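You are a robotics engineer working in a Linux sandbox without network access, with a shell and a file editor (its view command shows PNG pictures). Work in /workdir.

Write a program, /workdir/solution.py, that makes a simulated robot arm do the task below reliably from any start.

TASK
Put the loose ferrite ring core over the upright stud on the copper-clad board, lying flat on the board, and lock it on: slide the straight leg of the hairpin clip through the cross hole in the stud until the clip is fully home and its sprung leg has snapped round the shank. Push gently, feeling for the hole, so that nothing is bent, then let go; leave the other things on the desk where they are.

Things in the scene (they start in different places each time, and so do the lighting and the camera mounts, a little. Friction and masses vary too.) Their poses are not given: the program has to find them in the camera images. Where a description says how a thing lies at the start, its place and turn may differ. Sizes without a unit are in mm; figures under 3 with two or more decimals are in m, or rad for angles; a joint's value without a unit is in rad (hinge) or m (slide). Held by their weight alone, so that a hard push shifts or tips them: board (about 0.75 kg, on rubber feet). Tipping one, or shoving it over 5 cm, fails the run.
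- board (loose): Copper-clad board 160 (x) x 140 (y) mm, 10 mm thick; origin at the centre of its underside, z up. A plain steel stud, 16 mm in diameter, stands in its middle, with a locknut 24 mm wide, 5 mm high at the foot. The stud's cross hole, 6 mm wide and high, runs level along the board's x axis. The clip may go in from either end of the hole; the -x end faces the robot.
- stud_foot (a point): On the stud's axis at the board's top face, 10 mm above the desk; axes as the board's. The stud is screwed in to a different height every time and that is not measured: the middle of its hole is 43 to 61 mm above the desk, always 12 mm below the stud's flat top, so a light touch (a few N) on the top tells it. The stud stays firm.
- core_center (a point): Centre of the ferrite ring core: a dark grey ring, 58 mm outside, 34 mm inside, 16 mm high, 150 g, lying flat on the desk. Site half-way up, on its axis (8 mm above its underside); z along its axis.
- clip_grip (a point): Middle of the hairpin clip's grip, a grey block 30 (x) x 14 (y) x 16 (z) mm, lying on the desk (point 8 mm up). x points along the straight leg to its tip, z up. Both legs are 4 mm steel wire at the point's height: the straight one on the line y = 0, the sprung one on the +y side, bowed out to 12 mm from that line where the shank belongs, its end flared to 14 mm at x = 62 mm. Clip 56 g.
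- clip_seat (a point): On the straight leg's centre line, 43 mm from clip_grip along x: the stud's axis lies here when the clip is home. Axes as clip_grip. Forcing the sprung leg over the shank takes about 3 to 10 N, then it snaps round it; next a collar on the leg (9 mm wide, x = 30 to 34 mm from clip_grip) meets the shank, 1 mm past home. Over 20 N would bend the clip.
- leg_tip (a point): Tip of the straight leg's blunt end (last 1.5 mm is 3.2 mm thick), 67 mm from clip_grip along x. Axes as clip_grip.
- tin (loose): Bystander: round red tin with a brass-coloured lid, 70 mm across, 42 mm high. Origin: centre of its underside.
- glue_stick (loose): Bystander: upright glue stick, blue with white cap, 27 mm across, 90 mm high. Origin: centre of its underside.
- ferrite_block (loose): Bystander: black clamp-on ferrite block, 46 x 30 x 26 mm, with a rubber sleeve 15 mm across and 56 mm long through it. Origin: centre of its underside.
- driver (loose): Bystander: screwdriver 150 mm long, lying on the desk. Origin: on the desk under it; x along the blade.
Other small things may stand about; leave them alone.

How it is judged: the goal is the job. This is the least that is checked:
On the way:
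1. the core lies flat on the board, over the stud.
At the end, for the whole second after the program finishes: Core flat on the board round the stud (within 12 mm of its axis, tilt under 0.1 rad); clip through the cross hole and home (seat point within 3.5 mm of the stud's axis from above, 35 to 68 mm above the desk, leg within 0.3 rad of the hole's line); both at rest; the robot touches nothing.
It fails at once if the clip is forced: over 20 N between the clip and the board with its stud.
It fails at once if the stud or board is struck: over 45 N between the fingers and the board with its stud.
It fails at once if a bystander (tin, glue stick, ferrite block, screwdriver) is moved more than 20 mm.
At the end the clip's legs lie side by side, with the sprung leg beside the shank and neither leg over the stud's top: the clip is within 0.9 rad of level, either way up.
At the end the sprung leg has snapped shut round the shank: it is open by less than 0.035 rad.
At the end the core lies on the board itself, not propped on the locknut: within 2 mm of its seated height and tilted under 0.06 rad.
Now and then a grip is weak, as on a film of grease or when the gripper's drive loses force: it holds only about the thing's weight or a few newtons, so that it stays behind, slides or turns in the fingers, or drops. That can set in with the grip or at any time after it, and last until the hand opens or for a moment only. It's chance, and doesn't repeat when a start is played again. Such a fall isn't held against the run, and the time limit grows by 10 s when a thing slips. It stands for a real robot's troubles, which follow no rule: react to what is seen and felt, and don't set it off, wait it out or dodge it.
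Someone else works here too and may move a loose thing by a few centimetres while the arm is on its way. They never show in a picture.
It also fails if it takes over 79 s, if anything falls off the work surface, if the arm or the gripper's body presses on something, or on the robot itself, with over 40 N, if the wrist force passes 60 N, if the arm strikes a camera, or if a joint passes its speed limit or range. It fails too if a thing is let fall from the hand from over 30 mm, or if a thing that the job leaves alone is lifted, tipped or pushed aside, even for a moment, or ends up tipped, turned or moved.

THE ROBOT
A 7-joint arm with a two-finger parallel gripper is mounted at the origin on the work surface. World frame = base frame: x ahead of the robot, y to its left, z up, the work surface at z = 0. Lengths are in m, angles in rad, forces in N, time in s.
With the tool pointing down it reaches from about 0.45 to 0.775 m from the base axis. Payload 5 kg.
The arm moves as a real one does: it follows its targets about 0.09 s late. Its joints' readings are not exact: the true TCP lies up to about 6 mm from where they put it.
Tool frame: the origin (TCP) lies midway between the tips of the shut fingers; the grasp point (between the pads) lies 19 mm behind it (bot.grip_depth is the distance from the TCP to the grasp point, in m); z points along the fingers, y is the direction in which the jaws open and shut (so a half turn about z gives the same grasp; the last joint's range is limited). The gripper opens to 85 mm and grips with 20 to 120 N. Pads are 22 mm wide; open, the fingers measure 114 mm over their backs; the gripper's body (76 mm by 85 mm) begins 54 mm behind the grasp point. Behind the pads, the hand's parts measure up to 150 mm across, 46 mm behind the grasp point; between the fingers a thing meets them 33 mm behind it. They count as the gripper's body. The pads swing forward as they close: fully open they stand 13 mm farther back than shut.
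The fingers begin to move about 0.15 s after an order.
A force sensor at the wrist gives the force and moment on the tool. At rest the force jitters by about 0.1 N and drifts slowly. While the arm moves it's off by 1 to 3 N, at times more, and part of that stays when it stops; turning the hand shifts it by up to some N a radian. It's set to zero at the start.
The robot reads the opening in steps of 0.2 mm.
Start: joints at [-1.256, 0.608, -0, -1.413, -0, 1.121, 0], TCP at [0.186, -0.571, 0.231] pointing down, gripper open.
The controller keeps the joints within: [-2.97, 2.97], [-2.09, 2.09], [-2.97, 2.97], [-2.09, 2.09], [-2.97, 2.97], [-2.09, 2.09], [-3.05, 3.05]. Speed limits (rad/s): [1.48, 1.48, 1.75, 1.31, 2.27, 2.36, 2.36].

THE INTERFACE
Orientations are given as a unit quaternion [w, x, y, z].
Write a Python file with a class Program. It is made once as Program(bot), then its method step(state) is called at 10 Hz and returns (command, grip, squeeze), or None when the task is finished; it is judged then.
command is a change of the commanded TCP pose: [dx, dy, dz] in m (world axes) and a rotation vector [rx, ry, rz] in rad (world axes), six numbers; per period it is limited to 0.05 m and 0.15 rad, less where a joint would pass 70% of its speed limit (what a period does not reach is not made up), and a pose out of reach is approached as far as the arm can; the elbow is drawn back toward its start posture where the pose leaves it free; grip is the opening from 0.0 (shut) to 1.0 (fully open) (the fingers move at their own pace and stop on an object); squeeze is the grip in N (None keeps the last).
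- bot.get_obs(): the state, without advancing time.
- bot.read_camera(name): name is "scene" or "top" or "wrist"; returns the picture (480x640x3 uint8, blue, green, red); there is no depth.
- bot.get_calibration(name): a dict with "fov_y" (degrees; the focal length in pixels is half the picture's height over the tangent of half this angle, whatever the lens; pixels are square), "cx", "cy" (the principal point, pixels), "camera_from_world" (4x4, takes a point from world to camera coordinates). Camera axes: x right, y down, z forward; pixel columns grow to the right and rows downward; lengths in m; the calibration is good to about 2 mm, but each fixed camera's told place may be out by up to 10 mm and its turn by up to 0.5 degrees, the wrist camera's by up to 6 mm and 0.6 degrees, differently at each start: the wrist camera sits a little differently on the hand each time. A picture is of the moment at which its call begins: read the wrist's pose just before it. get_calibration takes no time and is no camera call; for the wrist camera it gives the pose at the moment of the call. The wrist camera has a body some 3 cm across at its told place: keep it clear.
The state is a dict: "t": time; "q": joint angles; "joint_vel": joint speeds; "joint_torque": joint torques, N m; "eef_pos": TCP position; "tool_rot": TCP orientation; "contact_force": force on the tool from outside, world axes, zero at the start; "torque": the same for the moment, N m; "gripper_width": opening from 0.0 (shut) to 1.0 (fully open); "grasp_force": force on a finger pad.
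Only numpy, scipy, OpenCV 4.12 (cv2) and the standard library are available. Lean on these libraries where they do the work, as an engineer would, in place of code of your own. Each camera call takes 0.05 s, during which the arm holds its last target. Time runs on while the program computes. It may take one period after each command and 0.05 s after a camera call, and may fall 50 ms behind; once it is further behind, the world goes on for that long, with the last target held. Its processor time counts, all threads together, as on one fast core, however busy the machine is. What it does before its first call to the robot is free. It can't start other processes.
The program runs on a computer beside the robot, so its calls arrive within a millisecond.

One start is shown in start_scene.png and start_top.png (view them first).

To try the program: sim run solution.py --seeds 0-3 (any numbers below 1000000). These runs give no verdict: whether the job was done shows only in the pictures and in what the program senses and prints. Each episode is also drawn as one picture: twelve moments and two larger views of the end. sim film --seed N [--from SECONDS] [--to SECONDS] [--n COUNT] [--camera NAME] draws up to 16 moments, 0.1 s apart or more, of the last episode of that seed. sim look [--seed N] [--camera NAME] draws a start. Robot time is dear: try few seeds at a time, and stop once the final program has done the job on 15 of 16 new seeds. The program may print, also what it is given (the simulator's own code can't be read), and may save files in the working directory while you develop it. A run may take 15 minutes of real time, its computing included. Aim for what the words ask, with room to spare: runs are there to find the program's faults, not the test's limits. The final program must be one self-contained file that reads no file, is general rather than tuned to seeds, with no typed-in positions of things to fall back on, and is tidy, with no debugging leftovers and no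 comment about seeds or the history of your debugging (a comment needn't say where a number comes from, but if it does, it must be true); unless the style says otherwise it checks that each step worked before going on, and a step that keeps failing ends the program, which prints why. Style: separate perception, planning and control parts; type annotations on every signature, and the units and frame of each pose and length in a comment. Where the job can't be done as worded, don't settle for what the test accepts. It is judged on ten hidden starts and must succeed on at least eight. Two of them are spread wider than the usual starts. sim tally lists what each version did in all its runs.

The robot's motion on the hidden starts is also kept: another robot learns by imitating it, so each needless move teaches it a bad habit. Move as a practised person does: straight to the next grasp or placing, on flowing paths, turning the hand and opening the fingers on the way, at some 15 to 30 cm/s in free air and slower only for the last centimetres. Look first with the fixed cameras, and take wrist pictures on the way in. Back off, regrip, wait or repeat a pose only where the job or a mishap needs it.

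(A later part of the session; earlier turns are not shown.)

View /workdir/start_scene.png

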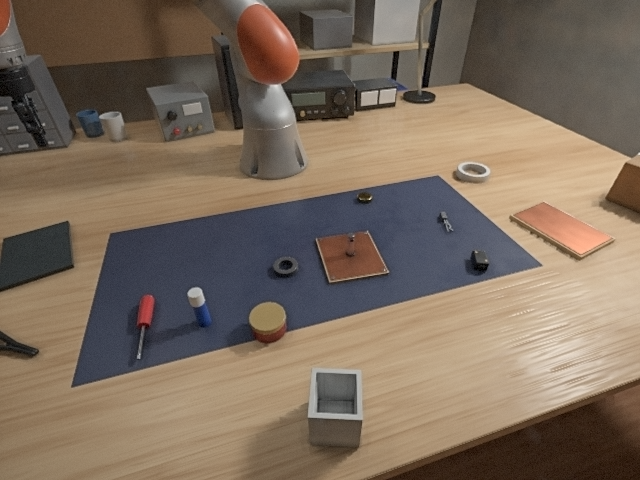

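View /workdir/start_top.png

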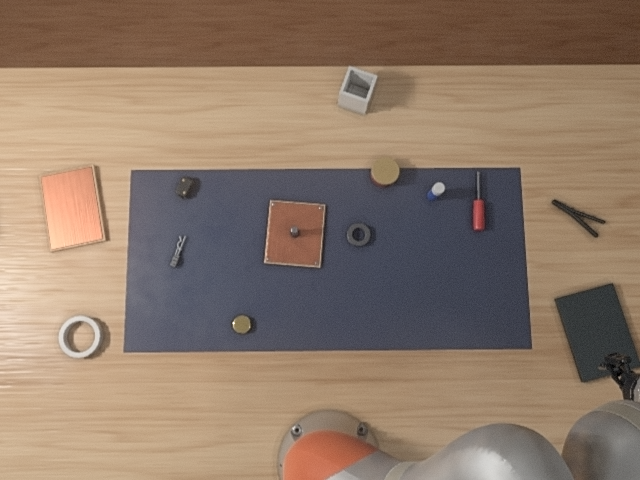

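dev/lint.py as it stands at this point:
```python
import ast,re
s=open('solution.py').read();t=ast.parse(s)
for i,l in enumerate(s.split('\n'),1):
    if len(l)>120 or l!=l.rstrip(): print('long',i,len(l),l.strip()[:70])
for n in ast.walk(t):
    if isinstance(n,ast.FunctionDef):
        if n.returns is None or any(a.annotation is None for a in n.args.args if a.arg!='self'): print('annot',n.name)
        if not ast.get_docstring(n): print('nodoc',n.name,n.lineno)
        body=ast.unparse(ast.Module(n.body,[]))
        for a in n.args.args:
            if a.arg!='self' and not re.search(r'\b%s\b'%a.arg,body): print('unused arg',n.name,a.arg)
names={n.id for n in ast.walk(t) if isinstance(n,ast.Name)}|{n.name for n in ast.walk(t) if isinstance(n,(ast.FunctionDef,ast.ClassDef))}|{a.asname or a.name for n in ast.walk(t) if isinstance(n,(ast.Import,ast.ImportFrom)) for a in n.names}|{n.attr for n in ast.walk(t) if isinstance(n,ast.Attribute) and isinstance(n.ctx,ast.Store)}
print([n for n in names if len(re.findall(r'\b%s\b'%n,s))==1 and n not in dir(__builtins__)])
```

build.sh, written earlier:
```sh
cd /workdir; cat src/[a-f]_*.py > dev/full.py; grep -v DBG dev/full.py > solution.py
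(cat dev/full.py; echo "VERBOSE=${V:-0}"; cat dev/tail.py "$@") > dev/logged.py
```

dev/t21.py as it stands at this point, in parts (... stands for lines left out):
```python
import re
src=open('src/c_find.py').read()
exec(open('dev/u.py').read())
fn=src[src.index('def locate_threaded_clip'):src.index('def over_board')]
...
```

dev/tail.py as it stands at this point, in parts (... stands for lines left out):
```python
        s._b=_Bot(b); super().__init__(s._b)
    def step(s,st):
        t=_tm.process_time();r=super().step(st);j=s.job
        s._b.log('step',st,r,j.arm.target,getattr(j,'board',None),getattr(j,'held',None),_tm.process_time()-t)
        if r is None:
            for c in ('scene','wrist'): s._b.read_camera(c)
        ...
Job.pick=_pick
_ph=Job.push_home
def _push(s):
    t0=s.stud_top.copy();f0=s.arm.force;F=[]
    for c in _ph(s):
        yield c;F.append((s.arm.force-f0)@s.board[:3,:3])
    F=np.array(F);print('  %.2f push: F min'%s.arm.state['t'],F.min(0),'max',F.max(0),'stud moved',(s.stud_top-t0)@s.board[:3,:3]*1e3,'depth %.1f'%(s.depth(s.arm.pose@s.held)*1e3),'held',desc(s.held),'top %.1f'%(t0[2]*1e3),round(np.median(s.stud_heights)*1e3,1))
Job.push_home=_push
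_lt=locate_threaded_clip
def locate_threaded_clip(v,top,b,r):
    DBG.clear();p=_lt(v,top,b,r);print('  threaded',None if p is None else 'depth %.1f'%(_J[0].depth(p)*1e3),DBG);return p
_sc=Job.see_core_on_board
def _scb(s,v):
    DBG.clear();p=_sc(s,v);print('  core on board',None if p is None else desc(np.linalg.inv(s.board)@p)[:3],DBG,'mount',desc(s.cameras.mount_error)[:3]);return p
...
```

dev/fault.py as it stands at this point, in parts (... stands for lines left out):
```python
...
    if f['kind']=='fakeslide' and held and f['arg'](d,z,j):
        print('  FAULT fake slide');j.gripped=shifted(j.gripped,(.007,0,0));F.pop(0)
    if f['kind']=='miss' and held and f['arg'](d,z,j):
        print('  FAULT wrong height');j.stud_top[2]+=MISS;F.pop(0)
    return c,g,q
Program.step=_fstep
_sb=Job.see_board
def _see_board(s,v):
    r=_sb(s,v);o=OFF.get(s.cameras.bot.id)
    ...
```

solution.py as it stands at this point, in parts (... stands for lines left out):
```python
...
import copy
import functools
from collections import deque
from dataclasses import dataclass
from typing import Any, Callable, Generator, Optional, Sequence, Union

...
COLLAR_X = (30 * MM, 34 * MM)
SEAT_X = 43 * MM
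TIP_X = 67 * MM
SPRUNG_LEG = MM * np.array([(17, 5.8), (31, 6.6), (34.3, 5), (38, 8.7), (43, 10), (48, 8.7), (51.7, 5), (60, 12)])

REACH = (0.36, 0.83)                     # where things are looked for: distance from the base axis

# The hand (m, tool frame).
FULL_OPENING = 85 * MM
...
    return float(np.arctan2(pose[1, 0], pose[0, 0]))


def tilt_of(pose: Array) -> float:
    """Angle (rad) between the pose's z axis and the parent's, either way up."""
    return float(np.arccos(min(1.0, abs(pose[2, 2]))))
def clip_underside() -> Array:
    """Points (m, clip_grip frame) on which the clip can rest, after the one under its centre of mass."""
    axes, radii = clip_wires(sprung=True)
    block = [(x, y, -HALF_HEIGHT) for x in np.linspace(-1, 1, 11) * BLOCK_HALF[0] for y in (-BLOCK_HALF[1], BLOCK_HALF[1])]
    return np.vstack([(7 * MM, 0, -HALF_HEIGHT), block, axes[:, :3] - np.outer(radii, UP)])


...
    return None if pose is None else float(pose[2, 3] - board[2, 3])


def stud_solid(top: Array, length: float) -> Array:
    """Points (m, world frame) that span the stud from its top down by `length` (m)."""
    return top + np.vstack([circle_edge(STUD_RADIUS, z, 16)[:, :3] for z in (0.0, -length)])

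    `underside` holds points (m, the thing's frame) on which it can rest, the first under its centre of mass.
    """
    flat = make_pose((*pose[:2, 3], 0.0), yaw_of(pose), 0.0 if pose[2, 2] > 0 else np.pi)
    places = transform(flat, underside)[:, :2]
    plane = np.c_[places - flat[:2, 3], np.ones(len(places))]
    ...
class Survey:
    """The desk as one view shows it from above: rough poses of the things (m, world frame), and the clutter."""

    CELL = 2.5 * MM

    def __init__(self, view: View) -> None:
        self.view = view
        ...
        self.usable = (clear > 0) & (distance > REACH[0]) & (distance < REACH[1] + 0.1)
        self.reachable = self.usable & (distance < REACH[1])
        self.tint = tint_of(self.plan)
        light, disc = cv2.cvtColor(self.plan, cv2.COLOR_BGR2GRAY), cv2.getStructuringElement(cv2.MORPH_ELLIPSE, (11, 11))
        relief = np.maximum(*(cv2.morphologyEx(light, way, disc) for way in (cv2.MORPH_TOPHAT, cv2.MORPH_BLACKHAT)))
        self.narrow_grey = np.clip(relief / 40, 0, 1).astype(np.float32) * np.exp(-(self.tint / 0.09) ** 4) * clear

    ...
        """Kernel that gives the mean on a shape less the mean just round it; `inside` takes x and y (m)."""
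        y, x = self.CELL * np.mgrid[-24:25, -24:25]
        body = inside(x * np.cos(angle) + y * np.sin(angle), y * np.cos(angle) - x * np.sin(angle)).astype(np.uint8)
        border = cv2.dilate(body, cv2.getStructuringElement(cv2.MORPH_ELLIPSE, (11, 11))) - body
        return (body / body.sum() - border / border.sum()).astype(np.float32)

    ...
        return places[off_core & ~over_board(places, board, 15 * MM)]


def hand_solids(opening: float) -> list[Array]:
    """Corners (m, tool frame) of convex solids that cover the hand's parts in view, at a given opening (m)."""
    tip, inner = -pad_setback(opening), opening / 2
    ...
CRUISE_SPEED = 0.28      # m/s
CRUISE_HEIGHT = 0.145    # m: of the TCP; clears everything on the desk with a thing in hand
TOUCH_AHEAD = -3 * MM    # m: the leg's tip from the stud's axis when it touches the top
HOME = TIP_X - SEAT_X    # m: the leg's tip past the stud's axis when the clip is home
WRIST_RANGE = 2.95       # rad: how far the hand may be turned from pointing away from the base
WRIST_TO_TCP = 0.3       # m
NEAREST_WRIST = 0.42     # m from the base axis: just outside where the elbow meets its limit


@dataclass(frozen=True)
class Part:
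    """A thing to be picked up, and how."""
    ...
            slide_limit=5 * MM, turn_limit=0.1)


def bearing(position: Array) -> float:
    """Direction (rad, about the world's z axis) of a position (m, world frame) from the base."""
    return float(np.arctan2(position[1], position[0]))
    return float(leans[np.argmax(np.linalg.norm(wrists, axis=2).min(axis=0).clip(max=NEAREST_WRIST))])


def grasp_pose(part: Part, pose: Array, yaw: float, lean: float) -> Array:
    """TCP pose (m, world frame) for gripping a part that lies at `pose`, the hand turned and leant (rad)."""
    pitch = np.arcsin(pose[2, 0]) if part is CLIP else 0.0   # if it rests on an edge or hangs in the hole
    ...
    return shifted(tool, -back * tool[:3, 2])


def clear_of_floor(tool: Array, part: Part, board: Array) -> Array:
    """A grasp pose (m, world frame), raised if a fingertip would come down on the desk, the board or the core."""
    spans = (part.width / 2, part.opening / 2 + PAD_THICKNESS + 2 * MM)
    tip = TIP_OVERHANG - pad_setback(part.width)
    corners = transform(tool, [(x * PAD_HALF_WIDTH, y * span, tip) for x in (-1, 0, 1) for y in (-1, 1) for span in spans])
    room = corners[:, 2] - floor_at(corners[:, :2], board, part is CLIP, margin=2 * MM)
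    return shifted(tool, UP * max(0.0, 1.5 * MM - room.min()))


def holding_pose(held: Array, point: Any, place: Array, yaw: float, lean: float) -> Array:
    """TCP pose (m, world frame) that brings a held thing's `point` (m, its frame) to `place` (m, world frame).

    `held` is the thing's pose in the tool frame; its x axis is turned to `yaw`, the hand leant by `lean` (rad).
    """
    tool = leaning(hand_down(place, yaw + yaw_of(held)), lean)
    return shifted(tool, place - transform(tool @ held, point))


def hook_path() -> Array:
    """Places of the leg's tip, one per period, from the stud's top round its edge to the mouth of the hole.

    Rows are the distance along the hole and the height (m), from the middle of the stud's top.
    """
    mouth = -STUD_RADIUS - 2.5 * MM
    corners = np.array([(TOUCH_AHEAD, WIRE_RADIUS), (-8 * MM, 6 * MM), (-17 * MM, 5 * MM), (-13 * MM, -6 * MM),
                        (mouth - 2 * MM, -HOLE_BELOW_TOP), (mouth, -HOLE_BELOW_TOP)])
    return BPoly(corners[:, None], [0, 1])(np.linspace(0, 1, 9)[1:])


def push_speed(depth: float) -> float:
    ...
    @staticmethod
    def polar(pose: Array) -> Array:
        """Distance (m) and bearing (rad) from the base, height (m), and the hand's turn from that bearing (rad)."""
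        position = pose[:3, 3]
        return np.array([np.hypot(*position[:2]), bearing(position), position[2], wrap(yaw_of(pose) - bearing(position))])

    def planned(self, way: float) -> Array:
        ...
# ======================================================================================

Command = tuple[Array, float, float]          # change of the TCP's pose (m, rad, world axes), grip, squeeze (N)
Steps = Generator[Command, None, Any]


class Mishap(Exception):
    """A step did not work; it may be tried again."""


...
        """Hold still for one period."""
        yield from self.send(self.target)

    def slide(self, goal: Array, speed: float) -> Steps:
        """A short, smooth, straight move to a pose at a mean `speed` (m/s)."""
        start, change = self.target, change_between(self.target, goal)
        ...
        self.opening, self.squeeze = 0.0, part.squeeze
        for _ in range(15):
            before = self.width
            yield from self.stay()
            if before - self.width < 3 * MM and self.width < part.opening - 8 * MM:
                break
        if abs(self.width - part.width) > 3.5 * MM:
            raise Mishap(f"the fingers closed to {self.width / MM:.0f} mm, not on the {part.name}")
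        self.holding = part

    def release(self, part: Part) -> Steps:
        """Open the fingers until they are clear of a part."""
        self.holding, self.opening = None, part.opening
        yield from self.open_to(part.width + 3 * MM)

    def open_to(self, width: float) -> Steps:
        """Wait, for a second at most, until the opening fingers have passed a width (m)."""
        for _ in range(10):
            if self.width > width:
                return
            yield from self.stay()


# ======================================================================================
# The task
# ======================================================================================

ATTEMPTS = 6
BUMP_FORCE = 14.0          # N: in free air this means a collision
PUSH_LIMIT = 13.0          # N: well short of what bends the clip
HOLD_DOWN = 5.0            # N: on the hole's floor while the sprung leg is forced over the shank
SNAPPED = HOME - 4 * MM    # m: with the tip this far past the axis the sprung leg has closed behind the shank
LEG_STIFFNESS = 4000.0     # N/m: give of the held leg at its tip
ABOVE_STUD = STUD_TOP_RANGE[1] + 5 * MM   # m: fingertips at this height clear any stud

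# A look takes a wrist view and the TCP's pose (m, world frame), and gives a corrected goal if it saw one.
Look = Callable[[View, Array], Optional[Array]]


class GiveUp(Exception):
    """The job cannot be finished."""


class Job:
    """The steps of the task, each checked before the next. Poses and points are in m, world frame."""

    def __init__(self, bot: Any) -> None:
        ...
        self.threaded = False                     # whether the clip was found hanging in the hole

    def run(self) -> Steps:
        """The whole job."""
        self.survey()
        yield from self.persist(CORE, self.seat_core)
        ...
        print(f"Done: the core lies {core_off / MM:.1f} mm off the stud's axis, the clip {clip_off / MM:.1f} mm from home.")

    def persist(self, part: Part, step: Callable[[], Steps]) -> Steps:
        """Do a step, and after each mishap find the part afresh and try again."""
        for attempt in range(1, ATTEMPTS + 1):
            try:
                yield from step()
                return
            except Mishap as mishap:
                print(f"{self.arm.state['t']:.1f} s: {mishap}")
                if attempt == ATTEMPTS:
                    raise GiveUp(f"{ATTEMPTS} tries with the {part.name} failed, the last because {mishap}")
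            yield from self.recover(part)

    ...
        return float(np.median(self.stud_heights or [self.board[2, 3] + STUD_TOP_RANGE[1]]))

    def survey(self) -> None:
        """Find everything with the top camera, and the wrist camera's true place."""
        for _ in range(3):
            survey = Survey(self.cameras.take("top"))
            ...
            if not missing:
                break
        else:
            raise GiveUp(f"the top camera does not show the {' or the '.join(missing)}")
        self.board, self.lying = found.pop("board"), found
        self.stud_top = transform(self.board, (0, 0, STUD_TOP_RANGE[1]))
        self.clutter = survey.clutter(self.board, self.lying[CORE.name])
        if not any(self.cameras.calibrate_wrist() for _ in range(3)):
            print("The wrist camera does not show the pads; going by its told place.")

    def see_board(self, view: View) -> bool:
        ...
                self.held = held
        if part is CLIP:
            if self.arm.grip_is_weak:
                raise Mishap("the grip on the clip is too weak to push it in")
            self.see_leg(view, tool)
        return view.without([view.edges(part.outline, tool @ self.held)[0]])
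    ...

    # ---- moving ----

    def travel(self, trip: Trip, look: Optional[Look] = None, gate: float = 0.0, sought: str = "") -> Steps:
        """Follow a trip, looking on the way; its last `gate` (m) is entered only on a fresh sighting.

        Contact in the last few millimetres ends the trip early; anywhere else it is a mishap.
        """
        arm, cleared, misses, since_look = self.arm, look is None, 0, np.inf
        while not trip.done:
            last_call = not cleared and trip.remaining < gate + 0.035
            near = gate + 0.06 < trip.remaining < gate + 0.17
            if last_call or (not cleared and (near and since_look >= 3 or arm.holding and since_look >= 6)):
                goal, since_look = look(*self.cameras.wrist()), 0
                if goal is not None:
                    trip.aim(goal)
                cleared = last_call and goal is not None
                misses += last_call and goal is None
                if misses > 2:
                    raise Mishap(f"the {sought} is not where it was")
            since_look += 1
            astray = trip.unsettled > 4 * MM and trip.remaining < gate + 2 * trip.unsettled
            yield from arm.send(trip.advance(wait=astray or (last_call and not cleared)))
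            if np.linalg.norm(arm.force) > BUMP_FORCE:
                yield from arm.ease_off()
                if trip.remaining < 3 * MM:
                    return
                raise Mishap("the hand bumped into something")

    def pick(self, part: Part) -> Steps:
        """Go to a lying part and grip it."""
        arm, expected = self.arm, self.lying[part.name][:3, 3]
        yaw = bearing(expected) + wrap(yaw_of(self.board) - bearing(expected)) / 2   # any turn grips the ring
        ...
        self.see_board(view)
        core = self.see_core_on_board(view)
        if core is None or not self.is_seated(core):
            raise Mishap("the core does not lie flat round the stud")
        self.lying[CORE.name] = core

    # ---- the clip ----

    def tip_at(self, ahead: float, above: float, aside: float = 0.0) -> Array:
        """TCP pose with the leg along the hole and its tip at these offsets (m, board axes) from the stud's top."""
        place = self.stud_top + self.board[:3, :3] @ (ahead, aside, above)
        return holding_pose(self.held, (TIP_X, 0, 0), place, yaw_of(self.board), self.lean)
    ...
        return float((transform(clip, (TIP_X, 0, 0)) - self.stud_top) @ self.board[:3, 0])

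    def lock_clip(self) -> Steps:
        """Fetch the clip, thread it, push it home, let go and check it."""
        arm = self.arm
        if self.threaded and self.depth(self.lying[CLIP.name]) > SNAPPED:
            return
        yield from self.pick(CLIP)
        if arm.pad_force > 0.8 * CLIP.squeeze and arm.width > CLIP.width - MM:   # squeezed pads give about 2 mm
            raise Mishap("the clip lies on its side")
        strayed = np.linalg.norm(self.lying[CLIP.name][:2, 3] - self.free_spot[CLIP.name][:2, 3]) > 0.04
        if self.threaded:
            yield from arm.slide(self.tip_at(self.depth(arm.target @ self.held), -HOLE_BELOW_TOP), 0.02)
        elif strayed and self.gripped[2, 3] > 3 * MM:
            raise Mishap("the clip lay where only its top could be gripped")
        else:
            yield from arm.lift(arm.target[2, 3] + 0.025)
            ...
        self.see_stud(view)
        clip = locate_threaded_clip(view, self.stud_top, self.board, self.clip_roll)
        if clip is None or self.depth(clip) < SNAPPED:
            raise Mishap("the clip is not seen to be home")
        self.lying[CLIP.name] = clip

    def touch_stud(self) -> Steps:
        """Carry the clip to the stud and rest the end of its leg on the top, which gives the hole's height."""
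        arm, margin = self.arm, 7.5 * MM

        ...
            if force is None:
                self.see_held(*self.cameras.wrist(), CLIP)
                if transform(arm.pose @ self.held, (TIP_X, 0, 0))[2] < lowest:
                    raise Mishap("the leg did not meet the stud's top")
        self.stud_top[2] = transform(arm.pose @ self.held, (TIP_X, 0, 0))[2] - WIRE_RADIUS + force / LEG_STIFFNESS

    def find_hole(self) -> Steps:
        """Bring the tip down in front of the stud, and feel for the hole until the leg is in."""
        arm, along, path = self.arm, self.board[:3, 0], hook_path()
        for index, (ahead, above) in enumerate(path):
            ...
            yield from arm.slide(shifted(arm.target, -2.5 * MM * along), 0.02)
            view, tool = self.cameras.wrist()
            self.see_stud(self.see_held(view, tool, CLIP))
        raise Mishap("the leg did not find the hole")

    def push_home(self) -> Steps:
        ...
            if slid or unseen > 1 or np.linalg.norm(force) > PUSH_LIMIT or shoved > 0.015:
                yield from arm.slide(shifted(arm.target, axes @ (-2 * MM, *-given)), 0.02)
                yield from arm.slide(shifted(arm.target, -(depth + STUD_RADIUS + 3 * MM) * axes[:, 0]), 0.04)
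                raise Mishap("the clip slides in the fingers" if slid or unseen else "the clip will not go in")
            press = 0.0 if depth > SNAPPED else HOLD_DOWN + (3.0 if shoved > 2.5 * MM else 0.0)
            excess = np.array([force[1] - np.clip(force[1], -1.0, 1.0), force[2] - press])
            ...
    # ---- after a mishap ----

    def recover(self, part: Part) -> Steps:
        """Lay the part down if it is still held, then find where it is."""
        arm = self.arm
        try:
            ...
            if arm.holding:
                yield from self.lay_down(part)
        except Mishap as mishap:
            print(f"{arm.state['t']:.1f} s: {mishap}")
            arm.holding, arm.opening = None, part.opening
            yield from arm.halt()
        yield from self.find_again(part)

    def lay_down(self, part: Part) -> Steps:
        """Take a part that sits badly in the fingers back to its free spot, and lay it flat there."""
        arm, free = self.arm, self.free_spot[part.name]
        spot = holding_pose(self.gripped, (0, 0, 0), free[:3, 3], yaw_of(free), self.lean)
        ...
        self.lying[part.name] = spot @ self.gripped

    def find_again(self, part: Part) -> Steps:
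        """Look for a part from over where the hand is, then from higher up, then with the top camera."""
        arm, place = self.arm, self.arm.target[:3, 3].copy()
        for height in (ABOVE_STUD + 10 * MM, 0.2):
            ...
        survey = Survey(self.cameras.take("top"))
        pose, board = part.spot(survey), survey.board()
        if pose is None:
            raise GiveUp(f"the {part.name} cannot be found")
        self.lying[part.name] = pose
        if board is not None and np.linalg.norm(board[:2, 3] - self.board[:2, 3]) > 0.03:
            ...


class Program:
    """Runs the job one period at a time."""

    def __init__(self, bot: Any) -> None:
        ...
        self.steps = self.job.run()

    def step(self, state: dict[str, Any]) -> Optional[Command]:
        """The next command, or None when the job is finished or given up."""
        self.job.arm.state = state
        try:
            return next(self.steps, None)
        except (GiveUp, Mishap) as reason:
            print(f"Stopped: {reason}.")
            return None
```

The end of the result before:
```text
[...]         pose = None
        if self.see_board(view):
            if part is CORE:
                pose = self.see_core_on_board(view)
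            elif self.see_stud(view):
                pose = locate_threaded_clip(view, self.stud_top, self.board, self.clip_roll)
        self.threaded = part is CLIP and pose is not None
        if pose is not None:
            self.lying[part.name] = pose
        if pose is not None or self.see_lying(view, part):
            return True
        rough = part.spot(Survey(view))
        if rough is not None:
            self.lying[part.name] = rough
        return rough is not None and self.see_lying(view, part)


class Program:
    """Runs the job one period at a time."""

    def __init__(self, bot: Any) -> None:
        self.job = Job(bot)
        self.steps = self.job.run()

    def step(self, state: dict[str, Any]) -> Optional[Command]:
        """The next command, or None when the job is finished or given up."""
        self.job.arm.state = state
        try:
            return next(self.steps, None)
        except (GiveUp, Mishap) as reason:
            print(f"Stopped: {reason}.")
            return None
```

```bash
cd /workdir && cp -r src src_before_split && python3 - <<'E'
exec(open('dev/ed.py').read())
# ---------- perception: Part, Scene, Grasp ----------
p=open('src/d_plan.py').read()
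a=p.index('@dataclass(frozen=True)');b=p.index('def bearing')
part=p[a:b];p=p[:a]+p[b:]
open('src/d_plan.py','w').write(p)
c=open('src/c_find.py').read()
a=c.index('def hand_solids')
c=c[:a]+part+'''class Scene:
    """What is known of the things on the desk, from the pictures so far. Poses and points are in m, world frame."""

    def __init__(self) -> None:
        self.board = np.eye(4)
        self.stud_top = np.zeros(3)
        self.clutter = np.zeros((0, 2))           # x and y of what must not be touched
        self.lying: dict[str, Array] = {}         # where each part was last seen lying
        self.clip_roll = 0.0                      # rad: 0 if the clip was picked up the right way up, else pi
        self.threaded = False                     # whether the clip was last seen hanging in the hole
        self.desk_levels: list[float] = []        # z of the desk, as seen in each view of the board
        self.top_levels: list[float] = []         # z of the stud's top, as seen in each slanted view

    @property
    def seen_top(self) -> float:
        """The level (m, world z) of the stud's top by sight; until it has been seen, the highest it can be."""
        return float(np.median(self.top_levels or [self.board[2, 3] + STUD_TOP_RANGE[1]]))

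    @property
    def core_offset(self) -> float:
        """How far (m) the core was last seen from the stud's axis."""
        return float(np.linalg.norm(self.lying[CORE.name][:2, 3] - self.board[:2, 3]))

    @property
    def core_is_seated(self) -> bool:
        """Whether the core lies round the locknut, and so flat on the board."""
        return self.core_offset < NUT_PLAY

    @property
    def clip_is_home(self) -> bool:
        """Whether the clip hangs in the hole with its sprung leg past the shank."""
        return self.threaded and self.depth(self.lying[CLIP.name]) > SNAPPED

    def depth(self, clip: Array) -> float:
        """How far (m) the tip of a clip at this pose is past the stud's axis."""
        return float((transform(clip, (TIP_X, 0, 0)) - self.stud_top) @ self.board[:3, 0])

    def without_stud(self, view: View) -> View:
        """A view less what the stud hides."""
        return view.without([stud_solid(self.stud_top, self.stud_top[2] - self.board[2, 3] - BOARD_TOP)])

    def note(self, part: Part, pose: Optional[Array]) -> bool:
        """Remember a part's pose if there is one; says whether there is."""
        if pose is not None:
            self.lying[part.name] = pose
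        return pose is not None

    def see_all(self, view: View) -> list[str]:
        """Find everything in a view from above; gives the names of what it does not show."""
        survey = Survey(view)
        found = {"board": survey.board(), CORE.name: survey.core(), CLIP.name: survey.clip()}
        missing = [name for name, pose in found.items() if pose is None]
        if not missing:
            self.board, self.lying = found.pop("board"), found
            self.stud_top = np.append(self.board[:2, 3], self.seen_top)
            self.clutter = survey.clutter(self.board, self.lying[CORE.name])
        return missing

    def see_again(self, view: View, part: Part) -> bool:
        """Find a lost part in a view from above, and the board if it has been moved; says if the part was found."""
        survey = Survey(view)
        board = survey.board()
        if board is not None and np.linalg.norm(board[:2, 3] - self.board[:2, 3]) > 0.03:
            self.stud_top, self.board = self.stud_top + board[:3, 3] - self.board[:3, 3], board
        return self.note(part, part.spot(survey))

    def see_board(self, view: View) -> bool:
        """Update the board and its stud from a wrist view; says whether they were seen."""
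        board = locate_board(view, self.board) if view.share_seen(board_outline, self.board) > 0.4 else None
        if board is None:
            return False
        self.desk_levels.append(board[2, 3])
        height = measure_stud(view, board)
        if height is not None:
            self.top_levels.append(board[2, 3] + height)
        self.board = shifted(board, UP * (np.median(self.desk_levels) - board[2, 3]))
        self.stud_top = np.append(board[:2, 3], self.seen_top)
        return True

    def see_stud(self, view: View, radius: float = 5 * MM) -> bool:
        """Update the stud's place from above, within `radius` (m); says whether it was seen."""
        top = locate_stud(view, self.stud_top, radius)
        self.stud_top = self.stud_top if top is None else top
        return top is not None

    def see_on_stud(self, view: View, part: Part) -> bool:
        """Look for the core round the stud, or for the clip in its hole; says whether it is there."""
        if part is CORE:
            seat = shifted(self.board, UP * (BOARD_TOP + HALF_HEIGHT))
            return self.note(CORE, locate_core(self.without_stud(view), seat, 14 * MM))
        self.see_stud(view)
        self.threaded = self.note(CLIP, locate_threaded_clip(view, self.stud_top, self.board, self.clip_roll))
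        return self.threaded

    def see_lying(self, view: View, part: Part) -> bool:
        """Update a part's pose near where it was last seen, and the board's if that is near; says if it was seen."""
        guess = self.lying[part.name]
        if self.threaded:
            return self.note(CLIP, locate_threaded_clip(view, self.stud_top, self.board, self.clip_roll))
        if over_board(guess[None, :2, 3], self.board, 0.07)[0] and self.see_board(view):
            view = self.without_stud(view)
        return self.note(part, part.locate(view, at_rest(guess, part.underside, self.board, core_on=part is CLIP)))

    def see_fallen(self, view: View, part: Part) -> bool:
        """Look for a part in a wrist view: on the stud, where it last lay, then anywhere; says if it was found."""
        self.threaded = False
        return (self.see_board(view) and self.see_on_stud(view, part)
                or self.see_lying(view, part)
                or self.note(part, part.spot(Survey(view))) and self.see_lying(view, part))


@dataclass
class Grasp:
    """How a part sits in the fingers. Poses are in m, tool frame, and so are the views it is given."""
    part: Part
    lean: float      # rad: of the hand about the jaw axis, when the part is level
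    gripped: Array   # the part's pose when the fingers closed
    held: Array      # its pose now

    def see_firm(self, view: View) -> bool:
        """Follow the part in a wrist view; says whether it still sits well enough to go on."""
        held = locate_in_hand(view, self.part.outline, self.held)
        if held is None:
            if self.part is CLIP:
                self.held = turned(self.gripped, -np.pi / 2, JAW_AXIS)   # out of sight, so it may hang straight down
            return self.part is CORE
        slip = change_between(self.gripped, held)
        slid, swung = np.linalg.norm(slip[:3]), abs(slip[4])
        firm = bool(slid < self.part.slide_limit and swung < self.part.turn_limit)
        if not firm or self.part is CORE and (slid > 2.5 * MM or swung > 0.08):
            self.held = held
        elif self.part is CLIP:
            self.see_leg(view)
        return firm

    def see_leg(self, view: View) -> bool:
        """Update where the held clip's straight leg points; says whether it was seen."""
        held = locate_held_leg(view, self.held)
        self.held = self.held if held is None else held
        return held is not None


'''+c[a:]
open('src/c_find.py','w').write(c)
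sub('src/c_find.py',
('''        light, disc = cv2.cvtColor(self.plan, cv2.COLOR_BGR2GRAY), cv2.getStructuringElement(cv2.MORPH_ELLIPSE, (11, 11))
        relief = np.maximum(*(cv2.morphologyEx(light, way, disc)''','''        light = cv2.cvtColor(self.plan, cv2.COLOR_BGR2GRAY)
        relief = np.maximum(*(cv2.morphologyEx(light, way, self.DISC)'''),
('''    CELL = 2.5 * MM
''','''    CELL = 2.5 * MM   # m: of the plan
    DISC = cv2.getStructuringElement(cv2.MORPH_ELLIPSE, (11, 11))   # cells: wider than the clip
'''),
('cv2.dilate(body, cv2.getStructuringElement(cv2.MORPH_ELLIPSE, (11, 11)))','cv2.dilate(body, self.DISC)'),
('def stud_solid(','def stud_solid('))
sub('src/b_vision.py',
('''    block = [(x, y, -HALF_HEIGHT) for x in np.linspace(-1, 1, 11) * BLOCK_HALF[0] for y in (-BLOCK_HALF[1], BLOCK_HALF[1])]
''','''    block = [(x * BLOCK_HALF[0], y * BLOCK_HALF[1], -HALF_HEIGHT) for x in np.linspace(-1, 1, 11) for y in (-1, 1)]
'''))
sub('src/a_head.py',
('''(51.7, 5), (60, 12)])
''','''(51.7, 5), (60, 12)])
HOME = TIP_X - SEAT_X                    # the leg's tip past the stud's axis when the clip is home
SNAPPED = HOME - 4 * MM                  # from this depth on, the sprung leg closes behind the shank
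'''),
('''SPRUNG_LEG = MM''','''# Bends of the sprung leg's centre line (x, y).
SPRUNG_LEG = MM'''))
# ---------- planning ----------
p=open('src/d_plan.py').read()
p=p.replace("HOME = TIP_X - SEAT_X    # m: the leg's tip past the stud's axis when the clip is home\n","")
a=p.index('def grasp_pose');b=p.index('def holding_pose')
p=p[:a]+'''def clear_of_floor(tool: Array, part: Part, board: Array) -> Array:
    """A grasp pose (m, world frame), raised if a fingertip would come down on the desk, the board or the core."""
    spans = (part.width / 2, part.opening / 2 + PAD_THICKNESS + 2 * MM)
    tip = TIP_OVERHANG - pad_setback(part.width)
    corners = transform(tool, [(x * PAD_HALF_WIDTH, y * span, tip)
                               for x in (-1, 0, 1) for y in (-1, 1) for span in spans])
    room = corners[:, 2] - floor_at(corners[:, :2], board, part is CLIP, margin=2 * MM)
    return shifted(tool, UP * max(0.0, 1.5 * MM - room.min()))


def plan_grasp(part: Part, pose: Array, yaw: float, board: Array) -> tuple[Array, Grasp]:
    """TCP pose for gripping a part at `pose` with the hand turned to `yaw` (rad), and how it will then be held.

    The grasp also has to do for the work at `board`. Poses are in m, world frame.
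    """
    upright = hand_down(pose[:3, 3], yaw)
    farthest_back = board @ make_pose((-TIP_X - 16 * MM if part is CLIP else 0.0, 0, 0))
    lean = lean_needed([upright, farthest_back])
    pitch = np.arcsin(pose[2, 0]) if part is CLIP else 0.0   # if it rests on an edge or hangs in the hole
    tool = leaning(upright, lean - np.clip(pitch, -0.35, 0.35))
    back = part.tip_height - HALF_HEIGHT + TIP_OVERHANG - pad_setback(part.width)
    tool = clear_of_floor(shifted(tool, -back * tool[:3, 2]), part, board)
    along, _, depth = transform(np.linalg.inv(tool), pose[:3, 3])
    held = turned(make_pose((along, 0.0, depth), 0.0, np.pi - roll_of(pose)), lean, JAW_AXIS)
    return tool, Grasp(part, lean, held, held)


'''+p[b:]
a=p.index('def holding_pose');b=p.index('def hook_path')
p=p[:a]+'''def holding_pose(grasp: Grasp, point: Any, place: Array, yaw: float) -> Array:
    """TCP pose that brings a held part's `point` (m, its frame) to `place`, its x axis turned to `yaw` (rad).

    Both the pose and the place are in m, world frame.
    """
    tool = leaning(hand_down(place, yaw + yaw_of(grasp.held)), grasp.lean)
    return shifted(tool, place - transform(tool @ grasp.held, point))


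def plan_lay_down(grasp: Grasp, spot: Array) -> tuple[Array, Array, float]:
    """How to lay a badly held part flat at the pose `spot` (m, world frame).

    Gives the TCP poses (m, world frame) just before it touches and when it lies, and how far (m) it hangs too low.
    """
    down = holding_pose(replace(grasp, held=grasp.gripped), (0, 0, 0), spot[:3, 3], yaw_of(spot))
    lowest = transform(down @ grasp.held, grasp.part.underside)[:, 2].min()
    hang = max(0.0, float(spot[2, 3] - HALF_HEIGHT - lowest)) + 0.0
    drag = 0.6 * hang * spot[:3, 0] if grasp.part is CLIP else np.zeros(3)   # drawing back folds the legs flat
    return shifted(down, drag + UP * (hang + 6 * MM)), down, hang


'''.replace("grasp.part.underside)","grasp.part.outline(UP)[:, :3])").replace(" + 0.0\n","\n")+p[b:]
p=p.replace('''        position = pose[:3, 3]
        return np.array([np.hypot(*position[:2]), bearing(position), position[2], wrap(yaw_of(pose) - bearing(position))])''','''        x, y, z = position = pose[:3, 3]
        return np.array([np.hypot(x, y), bearing(position), z, wrap(yaw_of(pose) - bearing(position))])''')
open('src/d_plan.py','w').write(p)
sub('src/a_head.py',('import dataclass','import dataclass, replace'),
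('''def tilt_of(''','''def roll_of(pose: Array) -> float:
    """Roll (rad) of a thing that lies about level: 0 if it is the right way up, else pi."""
    return 0.0 if pose[2, 2] > 0 else np.pi


def tilt_of('''))
sub('src/c_find.py',('0.0 if pose[2, 2] > 0 else np.pi)','roll_of(pose))'))
# ---------- control ----------
sub('src/e_control.py',
('''Steps = Generator[Command, None, Any]
''','''Steps = Generator[Command, None, Any]
Look = Callable[[], Optional[Array]]          # takes a picture; gives a corrected goal (m, world frame) if it can

BUMP_FORCE = 14.0   # N: in free air this means a collision
'''),
('''    def slide(self''','''    def travel(self, trip: Trip, look: Optional[Look] = None, gate: float = 0.0, sought: str = "") -> Steps:
        """Follow a trip, looking on the way; its last `gate` (m) is entered only on a fresh sighting.

        Contact in the last few millimetres ends the trip early; anywhere else it is a mishap.
        """
        cleared, misses, since_look = look is None, 0, np.inf
        while not trip.done:
            last_call = not cleared and trip.remaining < gate + 0.035
            near = gate + 0.06 < trip.remaining < gate + 0.17
            if last_call or (not cleared and (near and since_look >= 3 or self.holding and since_look >= 6)):
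                goal, since_look = look(), 0
                if goal is not None:
                    trip.aim(goal)
                cleared = last_call and goal is not None
                misses += last_call and goal is None
                if misses > 2:
                    raise Mishap(f"the {sought} is not where it was")
            since_look += 1
            astray = trip.unsettled > 4 * MM and trip.remaining < gate + 2 * trip.unsettled
            yield from self.send(trip.advance(wait=astray or (last_call and not cleared)))
            if np.linalg.norm(self.force) > BUMP_FORCE:
                yield from self.ease_off()
                if trip.remaining < 3 * MM:
                    return
                raise Mishap("the hand bumped into something")

    def slide(self'''),
('''            yield from self.stay()


''','''            yield from self.stay()


class Compliance:
    """Lets the leg yield sideways to the spring, and bear on the hole's floor with a wanted force.

    Shifts are in m and forces in N, along the board's y and z axes.
    """

    def __init__(self, sprung_side: float) -> None:
        """`sprung_side` is the sign of y on the side of the sprung leg."""
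        self.play = MM * np.array([0.7 * sprung_side, -1.0])   # what the hole has to spare, still to be taken up
        self.given = np.zeros(2)                               # the shift so far

    def step(self, force: Array, press: float) -> Array:
        """This period's shift, for the measured force and the wanted downward `press`."""
        excess = np.array([force[0] - np.clip(force[0], -1.0, 1.0), force[1] - press])
        shift = np.clip(0.07 * MM * excess, -0.3 * MM, 0.3 * MM) + 0.4 * self.play
        shift = np.clip(self.given + shift, -3.5 * MM, 3.5 * MM) - self.given
        self.given, self.play = self.given + shift, 0.6 * self.play
        return shift


'''))
E
cat > src/f_task.py <<'E'
# ======================================================================================
# The task
# ======================================================================================

ATTEMPTS = 6
PUSH_LIMIT = 13.0          # N: well short of what bends the clip
HOLD_DOWN = 5.0            # N: on the hole's floor while the sprung leg is forced over the shank
LEG_STIFFNESS = 4000.0     # N/m: of the held leg, at its tip
ABOVE_STUD = STUD_TOP_RANGE[1] + 5 * MM   # m, world z: fingertips at this height clear any stud


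class GiveUp(Exception):
    """The job cannot be finished."""


class Job:
    """The steps of the task, each checked before the next. Poses and points are in m, world frame."""

    def __init__(self, bot: Any) -> None:
        self.cameras = Cameras(bot)
        self.arm = Arm(bot.get_obs())
        self.scene = Scene()
        self.grasp = Grasp(CORE, 0.0, np.eye(4), np.eye(4))   # the latest one planned
        self.free_spot: dict[str, Array] = {}                 # where each part was first picked up

    def run(self) -> Steps:
        """The whole job."""
        self.survey()
        yield from self.persist(CORE, self.seat_core)
        core_offset = self.scene.core_offset
        yield from self.persist(CLIP, self.lock_clip)
        from_home = abs(self.scene.depth(self.scene.lying[CLIP.name]) - HOME)
        print(f"Done: the core is {core_offset / MM:.1f} mm off centre, the clip {from_home / MM:.1f} mm from home.")

    def survey(self) -> None:
        """Find everything with the top camera, and the wrist camera's true place."""
        for _ in range(3):
            missing = self.scene.see_all(self.cameras.take("top"))
            if not missing:
                break
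        else:
            raise GiveUp(f"the top camera does not show the {' or the '.join(missing)}")
        if not any(self.cameras.calibrate_wrist() for _ in range(3)):
            print("The wrist camera does not show the pads; going by its told place.")

    def persist(self, part: Part, step: Callable[[], Steps]) -> Steps:
        """Do a step, and after each mishap find the part afresh and try again."""
        for attempt in range(1, ATTEMPTS + 1):
            try:
                yield from step()
                return
            except Mishap as mishap:
                print(f"{self.arm.state['t']:.1f} s: {mishap}")
                if attempt == ATTEMPTS:
                    raise GiveUp(f"{ATTEMPTS} tries with the {part.name} failed, the last because {mishap}")
            yield from self.recover(part)

    def pick(self, part: Part) -> Steps:
        """Go to a lying part and grip it."""
        arm, scene = self.arm, self.scene
        expected = scene.lying[part.name][:3, 3]
        halfway = bearing(expected) + wrap(yaw_of(scene.board) - bearing(expected)) / 2
        ring_yaw = clear_yaw(expected, halfway, scene.board, scene.clutter)   # any turn of the hand grips the core

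        def goal() -> Array:
            nonlocal ring_yaw, expected
            pose = scene.lying[part.name]
            if np.linalg.norm(pose[:3, 3] - expected) > 0.02:
                expected, ring_yaw = pose[:3, 3], clear_yaw(pose[:3, 3], ring_yaw, scene.board, scene.clutter)
            tool, self.grasp = plan_grasp(part, pose, ring_yaw if part is CORE else yaw_of(pose), scene.board)
            return tool

        def look() -> Optional[Array]:
            return goal() if scene.see_lying(self.cameras.wrist()[0], part) else None

        arm.opening = part.opening
        yield from arm.travel(Trip(arm.target, arm.rising, goal(), drop=0.05), look, 0.035, part.name)
        yield from arm.grip(part)
        self.free_spot.setdefault(part.name, make_pose(scene.lying[part.name][:3, 3], yaw_of(arm.target)))

    def check_grasp(self) -> View:
        """Check that the held part has not slipped; gives a wrist view less what the part hides."""
        grasp, (view, tool) = self.grasp, self.cameras.wrist()
        if not grasp.see_firm(view.within(tool)):
            raise Mishap(f"the {grasp.part.name} has slid or turned in the fingers")
        if grasp.part is CLIP and self.arm.grip_is_weak:
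            raise Mishap("the grip on the clip is too weak to push it in")
        return view.without([view.edges(grasp.part.outline, tool @ grasp.held)[0]])

    # ---- the core ----

    def seat_core(self) -> Steps:
        """Fetch the core, lower it over the stud, let go and check it."""
        arm, scene = self.arm, self.scene
        if scene.core_is_seated:
            return
        yield from self.pick(CORE)
        yield from arm.lift(arm.target[2, 3] + 0.025)
        desk = scene.lying[CORE.name][2, 3] - HALF_HEIGHT   # if it lay on the desk, the surest measure of the level

        def goal() -> Array:
            level = scene.board[2, 3] if abs(desk - scene.board[2, 3]) > 5 * MM else desk
            droop = CORE_RADIUS * np.sin(tilt_of(np.linalg.inv(self.grasp.gripped) @ self.grasp.held))
            place = np.append(scene.board[:2, 3], level + BOARD_TOP + HALF_HEIGHT + droop + 4.5 * MM)
            return holding_pose(self.grasp, (0, 0, 0), place, yaw_of(scene.board))

        def look() -> Optional[Array]:
            return goal() if scene.see_board(self.check_grasp()) else None

        yield from arm.travel(Trip(arm.target, arm.rising, goal(), drop=0.075, drop_speed=0.12), look, 0.068, "board")
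        yield from arm.feel(-UP, 6.5 * MM, 0.005, 2.5)
        yield from arm.ease_off()
        yield from arm.release(CORE)
        yield from arm.lift(ABOVE_STUD - pad_setback(CORE.opening) + 5 * MM)
        view, _ = self.cameras.wrist()
        scene.see_board(view)
        if not (scene.see_on_stud(view, CORE) and scene.core_is_seated):
            raise Mishap("the core does not lie flat round the stud")

    # ---- the clip ----

    def tip_at(self, ahead: float, above: float, aside: float = 0.0) -> Array:
        """TCP pose with the leg along the hole and its tip at these offsets (m, board axes) from the stud's top."""
        place = self.scene.stud_top + self.scene.board[:3, :3] @ (ahead, aside, above)
        return holding_pose(self.grasp, (TIP_X, 0, 0), place, yaw_of(self.scene.board))

    def lock_clip(self) -> Steps:
        """Fetch the clip, thread it, push it home, let go and check it."""
        arm, scene = self.arm, self.scene
        if scene.clip_is_home:
            return
        yield from self.pick_clip()
        if scene.threaded:
            yield from arm.slide(self.tip_at(scene.depth(arm.target @ self.grasp.held), -HOLE_BELOW_TOP), 0.02)
        else:
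            yield from arm.lift(arm.target[2, 3] + 0.025)
            yield from self.touch_stud()
            yield from self.find_hole()
        yield from self.push_home()
        yield from arm.release(CLIP)
        yield from arm.slide(shifted(arm.target, UP * 0.045), 0.11)
        scene.stud_top[2] = (scene.stud_top[2] + scene.seen_top) / 2   # the felt level includes any droop of the leg
        scene.see_on_stud(self.cameras.wrist()[0], CLIP)
        if not scene.clip_is_home:
            raise Mishap("the clip is not seen to be home")

    def pick_clip(self) -> Steps:
        """Pick the clip, and check that the grasp will do for threading it."""
        arm, scene = self.arm, self.scene
        yield from self.pick(CLIP)
        lying = scene.lying[CLIP.name]
        scene.clip_roll = roll_of(lying)
        if arm.pad_force > 0.8 * CLIP.squeeze and arm.width > CLIP.width - MM:   # squeezed pads give about 2 mm
            raise Mishap("the clip lies on its side")
        strayed = np.linalg.norm(lying[:2, 3] - self.free_spot[CLIP.name][:2, 3]) > 0.04
        if strayed and self.grasp.gripped[2, 3] > 3 * MM:
            raise Mishap("the clip lay where only its top could be gripped")

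    def touch_stud(self) -> Steps:
        """Carry the clip to the stud and rest the end of its leg on the top, which gives the hole's height."""
        arm, scene, margin = self.arm, self.scene, 7.5 * MM

        def goal() -> Array:
            return self.tip_at(TOUCH_AHEAD, WIRE_RADIUS + margin)

        def look() -> Optional[Array]:
            return goal() if scene.see_board(self.check_grasp()) else None

        yield from arm.travel(Trip(arm.target, arm.rising, goal(), drop=0.012, drop_speed=0.06), look, 0.003, "board")
        while True:
            force = yield from arm.feel(-UP, margin + 3 * MM, 0.007, 1.6)
            underside = transform(arm.pose @ self.grasp.held, (TIP_X, 0, 0))[2] - WIRE_RADIUS
            if force is not None:
                scene.stud_top[2] = underside + force / LEG_STIFFNESS
                return
            self.check_grasp()
            if underside < scene.board[2, 3] + STUD_TOP_RANGE[0] - 7 * MM:
                raise Mishap("the leg did not meet the stud's top")

    def find_hole(self) -> Steps:
        """Bring the tip down in front of the stud, and feel for the hole until the leg is in."""
        arm, scene, path = self.arm, self.scene, hook_path()
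        for index, (ahead, above) in enumerate(path):
            if index in (1, len(path) - 2):
                scene.see_stud(self.check_grasp())
            yield from arm.send(self.tip_at(ahead, above))
        along, mouth = scene.board[:3, 0], path[-1][0]
        for above, aside in 1.3 * MM * np.array([(0, 0), (1, 0), (-1, 0), (0, 1), (0, -1), (2, 0), (-2, 0)]):
            if above or aside:
                yield from arm.slide(self.tip_at(mouth, above - HOLE_BELOW_TOP, aside), 0.02)
            if (yield from arm.feel(along, -mouth - 4.5 * MM, push_speed(mouth), 2.2)) is None:
                return
            yield from arm.slide(shifted(arm.target, -2.5 * MM * along), 0.02)
            scene.see_stud(self.check_grasp())
        raise Mishap("the leg did not find the hole")

    def push_home(self) -> Steps:
        """Push the threaded clip on until it is home, bearing down so that the board does not slide."""
        arm, scene, grasp = self.arm, self.scene, self.grasp
        axes, start, free = scene.board[:3, :3], scene.stud_top.copy(), arm.free_force
        compliance, since_look, unseen = Compliance(np.cos(scene.clip_roll)), 0, 0
        while True:
            depth = scene.depth(arm.target @ grasp.held)
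            arrived = depth > HOME + 0.4 * MM
            if arrived or (depth > 2 * MM and since_look >= 4):
                seen = self.watch_leg()
                depth, since_look, unseen = scene.depth(arm.target @ grasp.held), 0, 0 if seen else unseen + 1
                if arrived and seen and depth > HOME - 0.3 * MM:
                    return
            force = (arm.force - free) @ axes
            if depth > HOME - 0.5 * MM and -force[0] > 4.0:   # the collar is on the shank
                yield from arm.ease_off()
                return
            slid = grasp.gripped[0, 3] - grasp.held[0, 3] > (12 * MM if depth > SNAPPED else 5 * MM)
            shoved = np.linalg.norm(scene.stud_top - start)
            if slid and depth > SNAPPED:   # the spring draws it the rest of the way
                return
            if slid or unseen > 1 or np.linalg.norm(force) > PUSH_LIMIT or shoved > 0.015:
                yield from arm.slide(shifted(arm.target, axes @ (-2 * MM, *-compliance.given)), 0.02)
                yield from arm.slide(shifted(arm.target, -(depth + STUD_RADIUS + 3 * MM) * axes[:, 0]), 0.04)
                raise Mishap("the clip slides in the fingers" if slid or unseen else "the clip will not go in")
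            press = 0.0 if depth > SNAPPED else HOLD_DOWN + (3.0 if shoved > 2.5 * MM else 0.0)
            forward = np.clip(HOME + 0.5 * MM - depth, 0.0, push_speed(depth) * PERIOD)
            yield from arm.send(shifted(arm.target, axes @ (forward, *compliance.step(force[1:], press))))
            since_look += 1

    def watch_leg(self) -> bool:
        """Update the stud and the leg in its hole from a wrist picture; says whether the leg was seen."""
        view, tool = self.cameras.wrist()
        self.scene.see_stud(view, 10 * MM)
        return self.grasp.see_leg(view.without([stud_solid(self.scene.stud_top, HOLE_BELOW_TOP)]).within(tool))

    # ---- after a mishap ----

    def recover(self, part: Part) -> Steps:
        """Lay the part down if it is still held, then find where it is."""
        arm = self.arm
        try:
            if not arm.holding:
                arm.opening = part.opening
            yield from arm.halt()
            if arm.holding:
                yield from self.lay_down(part)
        except Mishap as mishap:
            print(f"{arm.state['t']:.1f} s: {mishap}")
            arm.holding, arm.opening = None, part.opening
            yield from arm.halt()
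        yield from self.find_again(part)

    def lay_down(self, part: Part) -> Steps:
        """Take a part that sits badly in the fingers back to its free spot, and lay it flat there."""
        arm = self.arm
        over, down, hang = plan_lay_down(self.grasp, self.free_spot[part.name])
        if np.linalg.norm(arm.target[:2, 3] - down[:2, 3]) > 0.03:
            yield from arm.lift(ABOVE_STUD + hang)
        yield from arm.travel(Trip(arm.target, arm.rising, over, drop=0.02, crest=CRUISE_HEIGHT + hang))
        arm.squeeze = 20.0   # so that it can turn flat on meeting the desk
        way = down[:3, 3] + 2.5 * MM * UP - over[:3, 3]
        yield from arm.feel(unit(way), float(np.linalg.norm(way)) - 2 * MM, 0.03, 9.0)
        yield from arm.ease_off()
        yield from arm.release(part)
        self.scene.note(part, down @ self.grasp.gripped)

    def find_again(self, part: Part) -> Steps:
        """Look for a part from over where the hand is, then from higher up, then with the top camera."""
        arm, place = self.arm, self.arm.target[:3, 3].copy()
        for height, opening in ((ABOVE_STUD + 10 * MM, part.opening), (0.2, FULL_OPENING)):
            arm.opening = opening
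            if arm.target[2, 3] < height:
                yield from arm.slide(hand_down(np.append(place[:2], height), yaw_of(arm.target)), 0.15)
            yield from arm.stay()
            yield from arm.open_to(opening - 4 * MM)
            if self.scene.see_fallen(self.cameras.wrist()[0], part):
                return
        aside = transform(make_pose((0, 0, 0), -np.copysign(0.7, bearing(place))), arm.target[:3, 3])
        yield from arm.travel(Trip(arm.target, 0.0, hand_down(aside, bearing(aside)), drop=0.0))
        if not self.scene.see_again(self.cameras.take("top"), part):
            raise GiveUp(f"the {part.name} cannot be found")


class Program:
    """Runs the job one period at a time."""

    def __init__(self, bot: Any) -> None:
        self.job = Job(bot)
        self.steps = self.job.run()

    def step(self, state: dict[str, Any]) -> Optional[Command]:
        """The next command, or None when the job is finished or given up."""
        self.job.arm.state = state
        try:
            return next(self.steps, None)
        except (GiveUp, Mishap) as reason:
            print(f"Stopped: {reason}.")
            return None
E
python3 - <<'E'
import re
s=open('/workdir/dev/tail.py').read()
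s=s.replace("getattr(j,'board',None),getattr(j,'held',None)","j.scene.board,j.grasp.held")
s=s.replace("s.stud_top","s.scene.stud_top").replace("s.board","s.scene.board").replace("s.held","s.grasp.held").replace("s.depth(","s.scene.depth(").replace("s.stud_heights","s.scene.top_levels").replace("s.levels","s.scene.desk_levels").replace("s.lying","s.scene.lying").replace("s.lean","s.grasp.lean").replace("_J[0].depth","_J[0].scene.depth")
s=s[:s.index('_sc=Job.see_core_on_board')]
open('/workdir/dev/tail.py','w').write(s)
s=open('/workdir/dev/fault.py').read()
s=s[:s.index('_sb=Job.see_board')].replace('j.board','j.scene.board').replace('j.stud_top','j.scene.stud_top').replace('j.gripped','j.grasp.gripped')
open('/workdir/dev/fault.py','w').write(s)
E
sh dev/build.sh; python3 dev/lint.py | grep -v nodoc; wc -l solution.py; python3 -c "import solution"
```

```text
long 575 121 relief = np.maximum(*(cv2.morphologyEx(light, way, self.DISC) for way 
unused arg pads_outline eye
unused arg stud_outline eye
unused arg board_outline eye
unused arg copper_outline eye
['annotations', 'Program']
1550 solution.py
```

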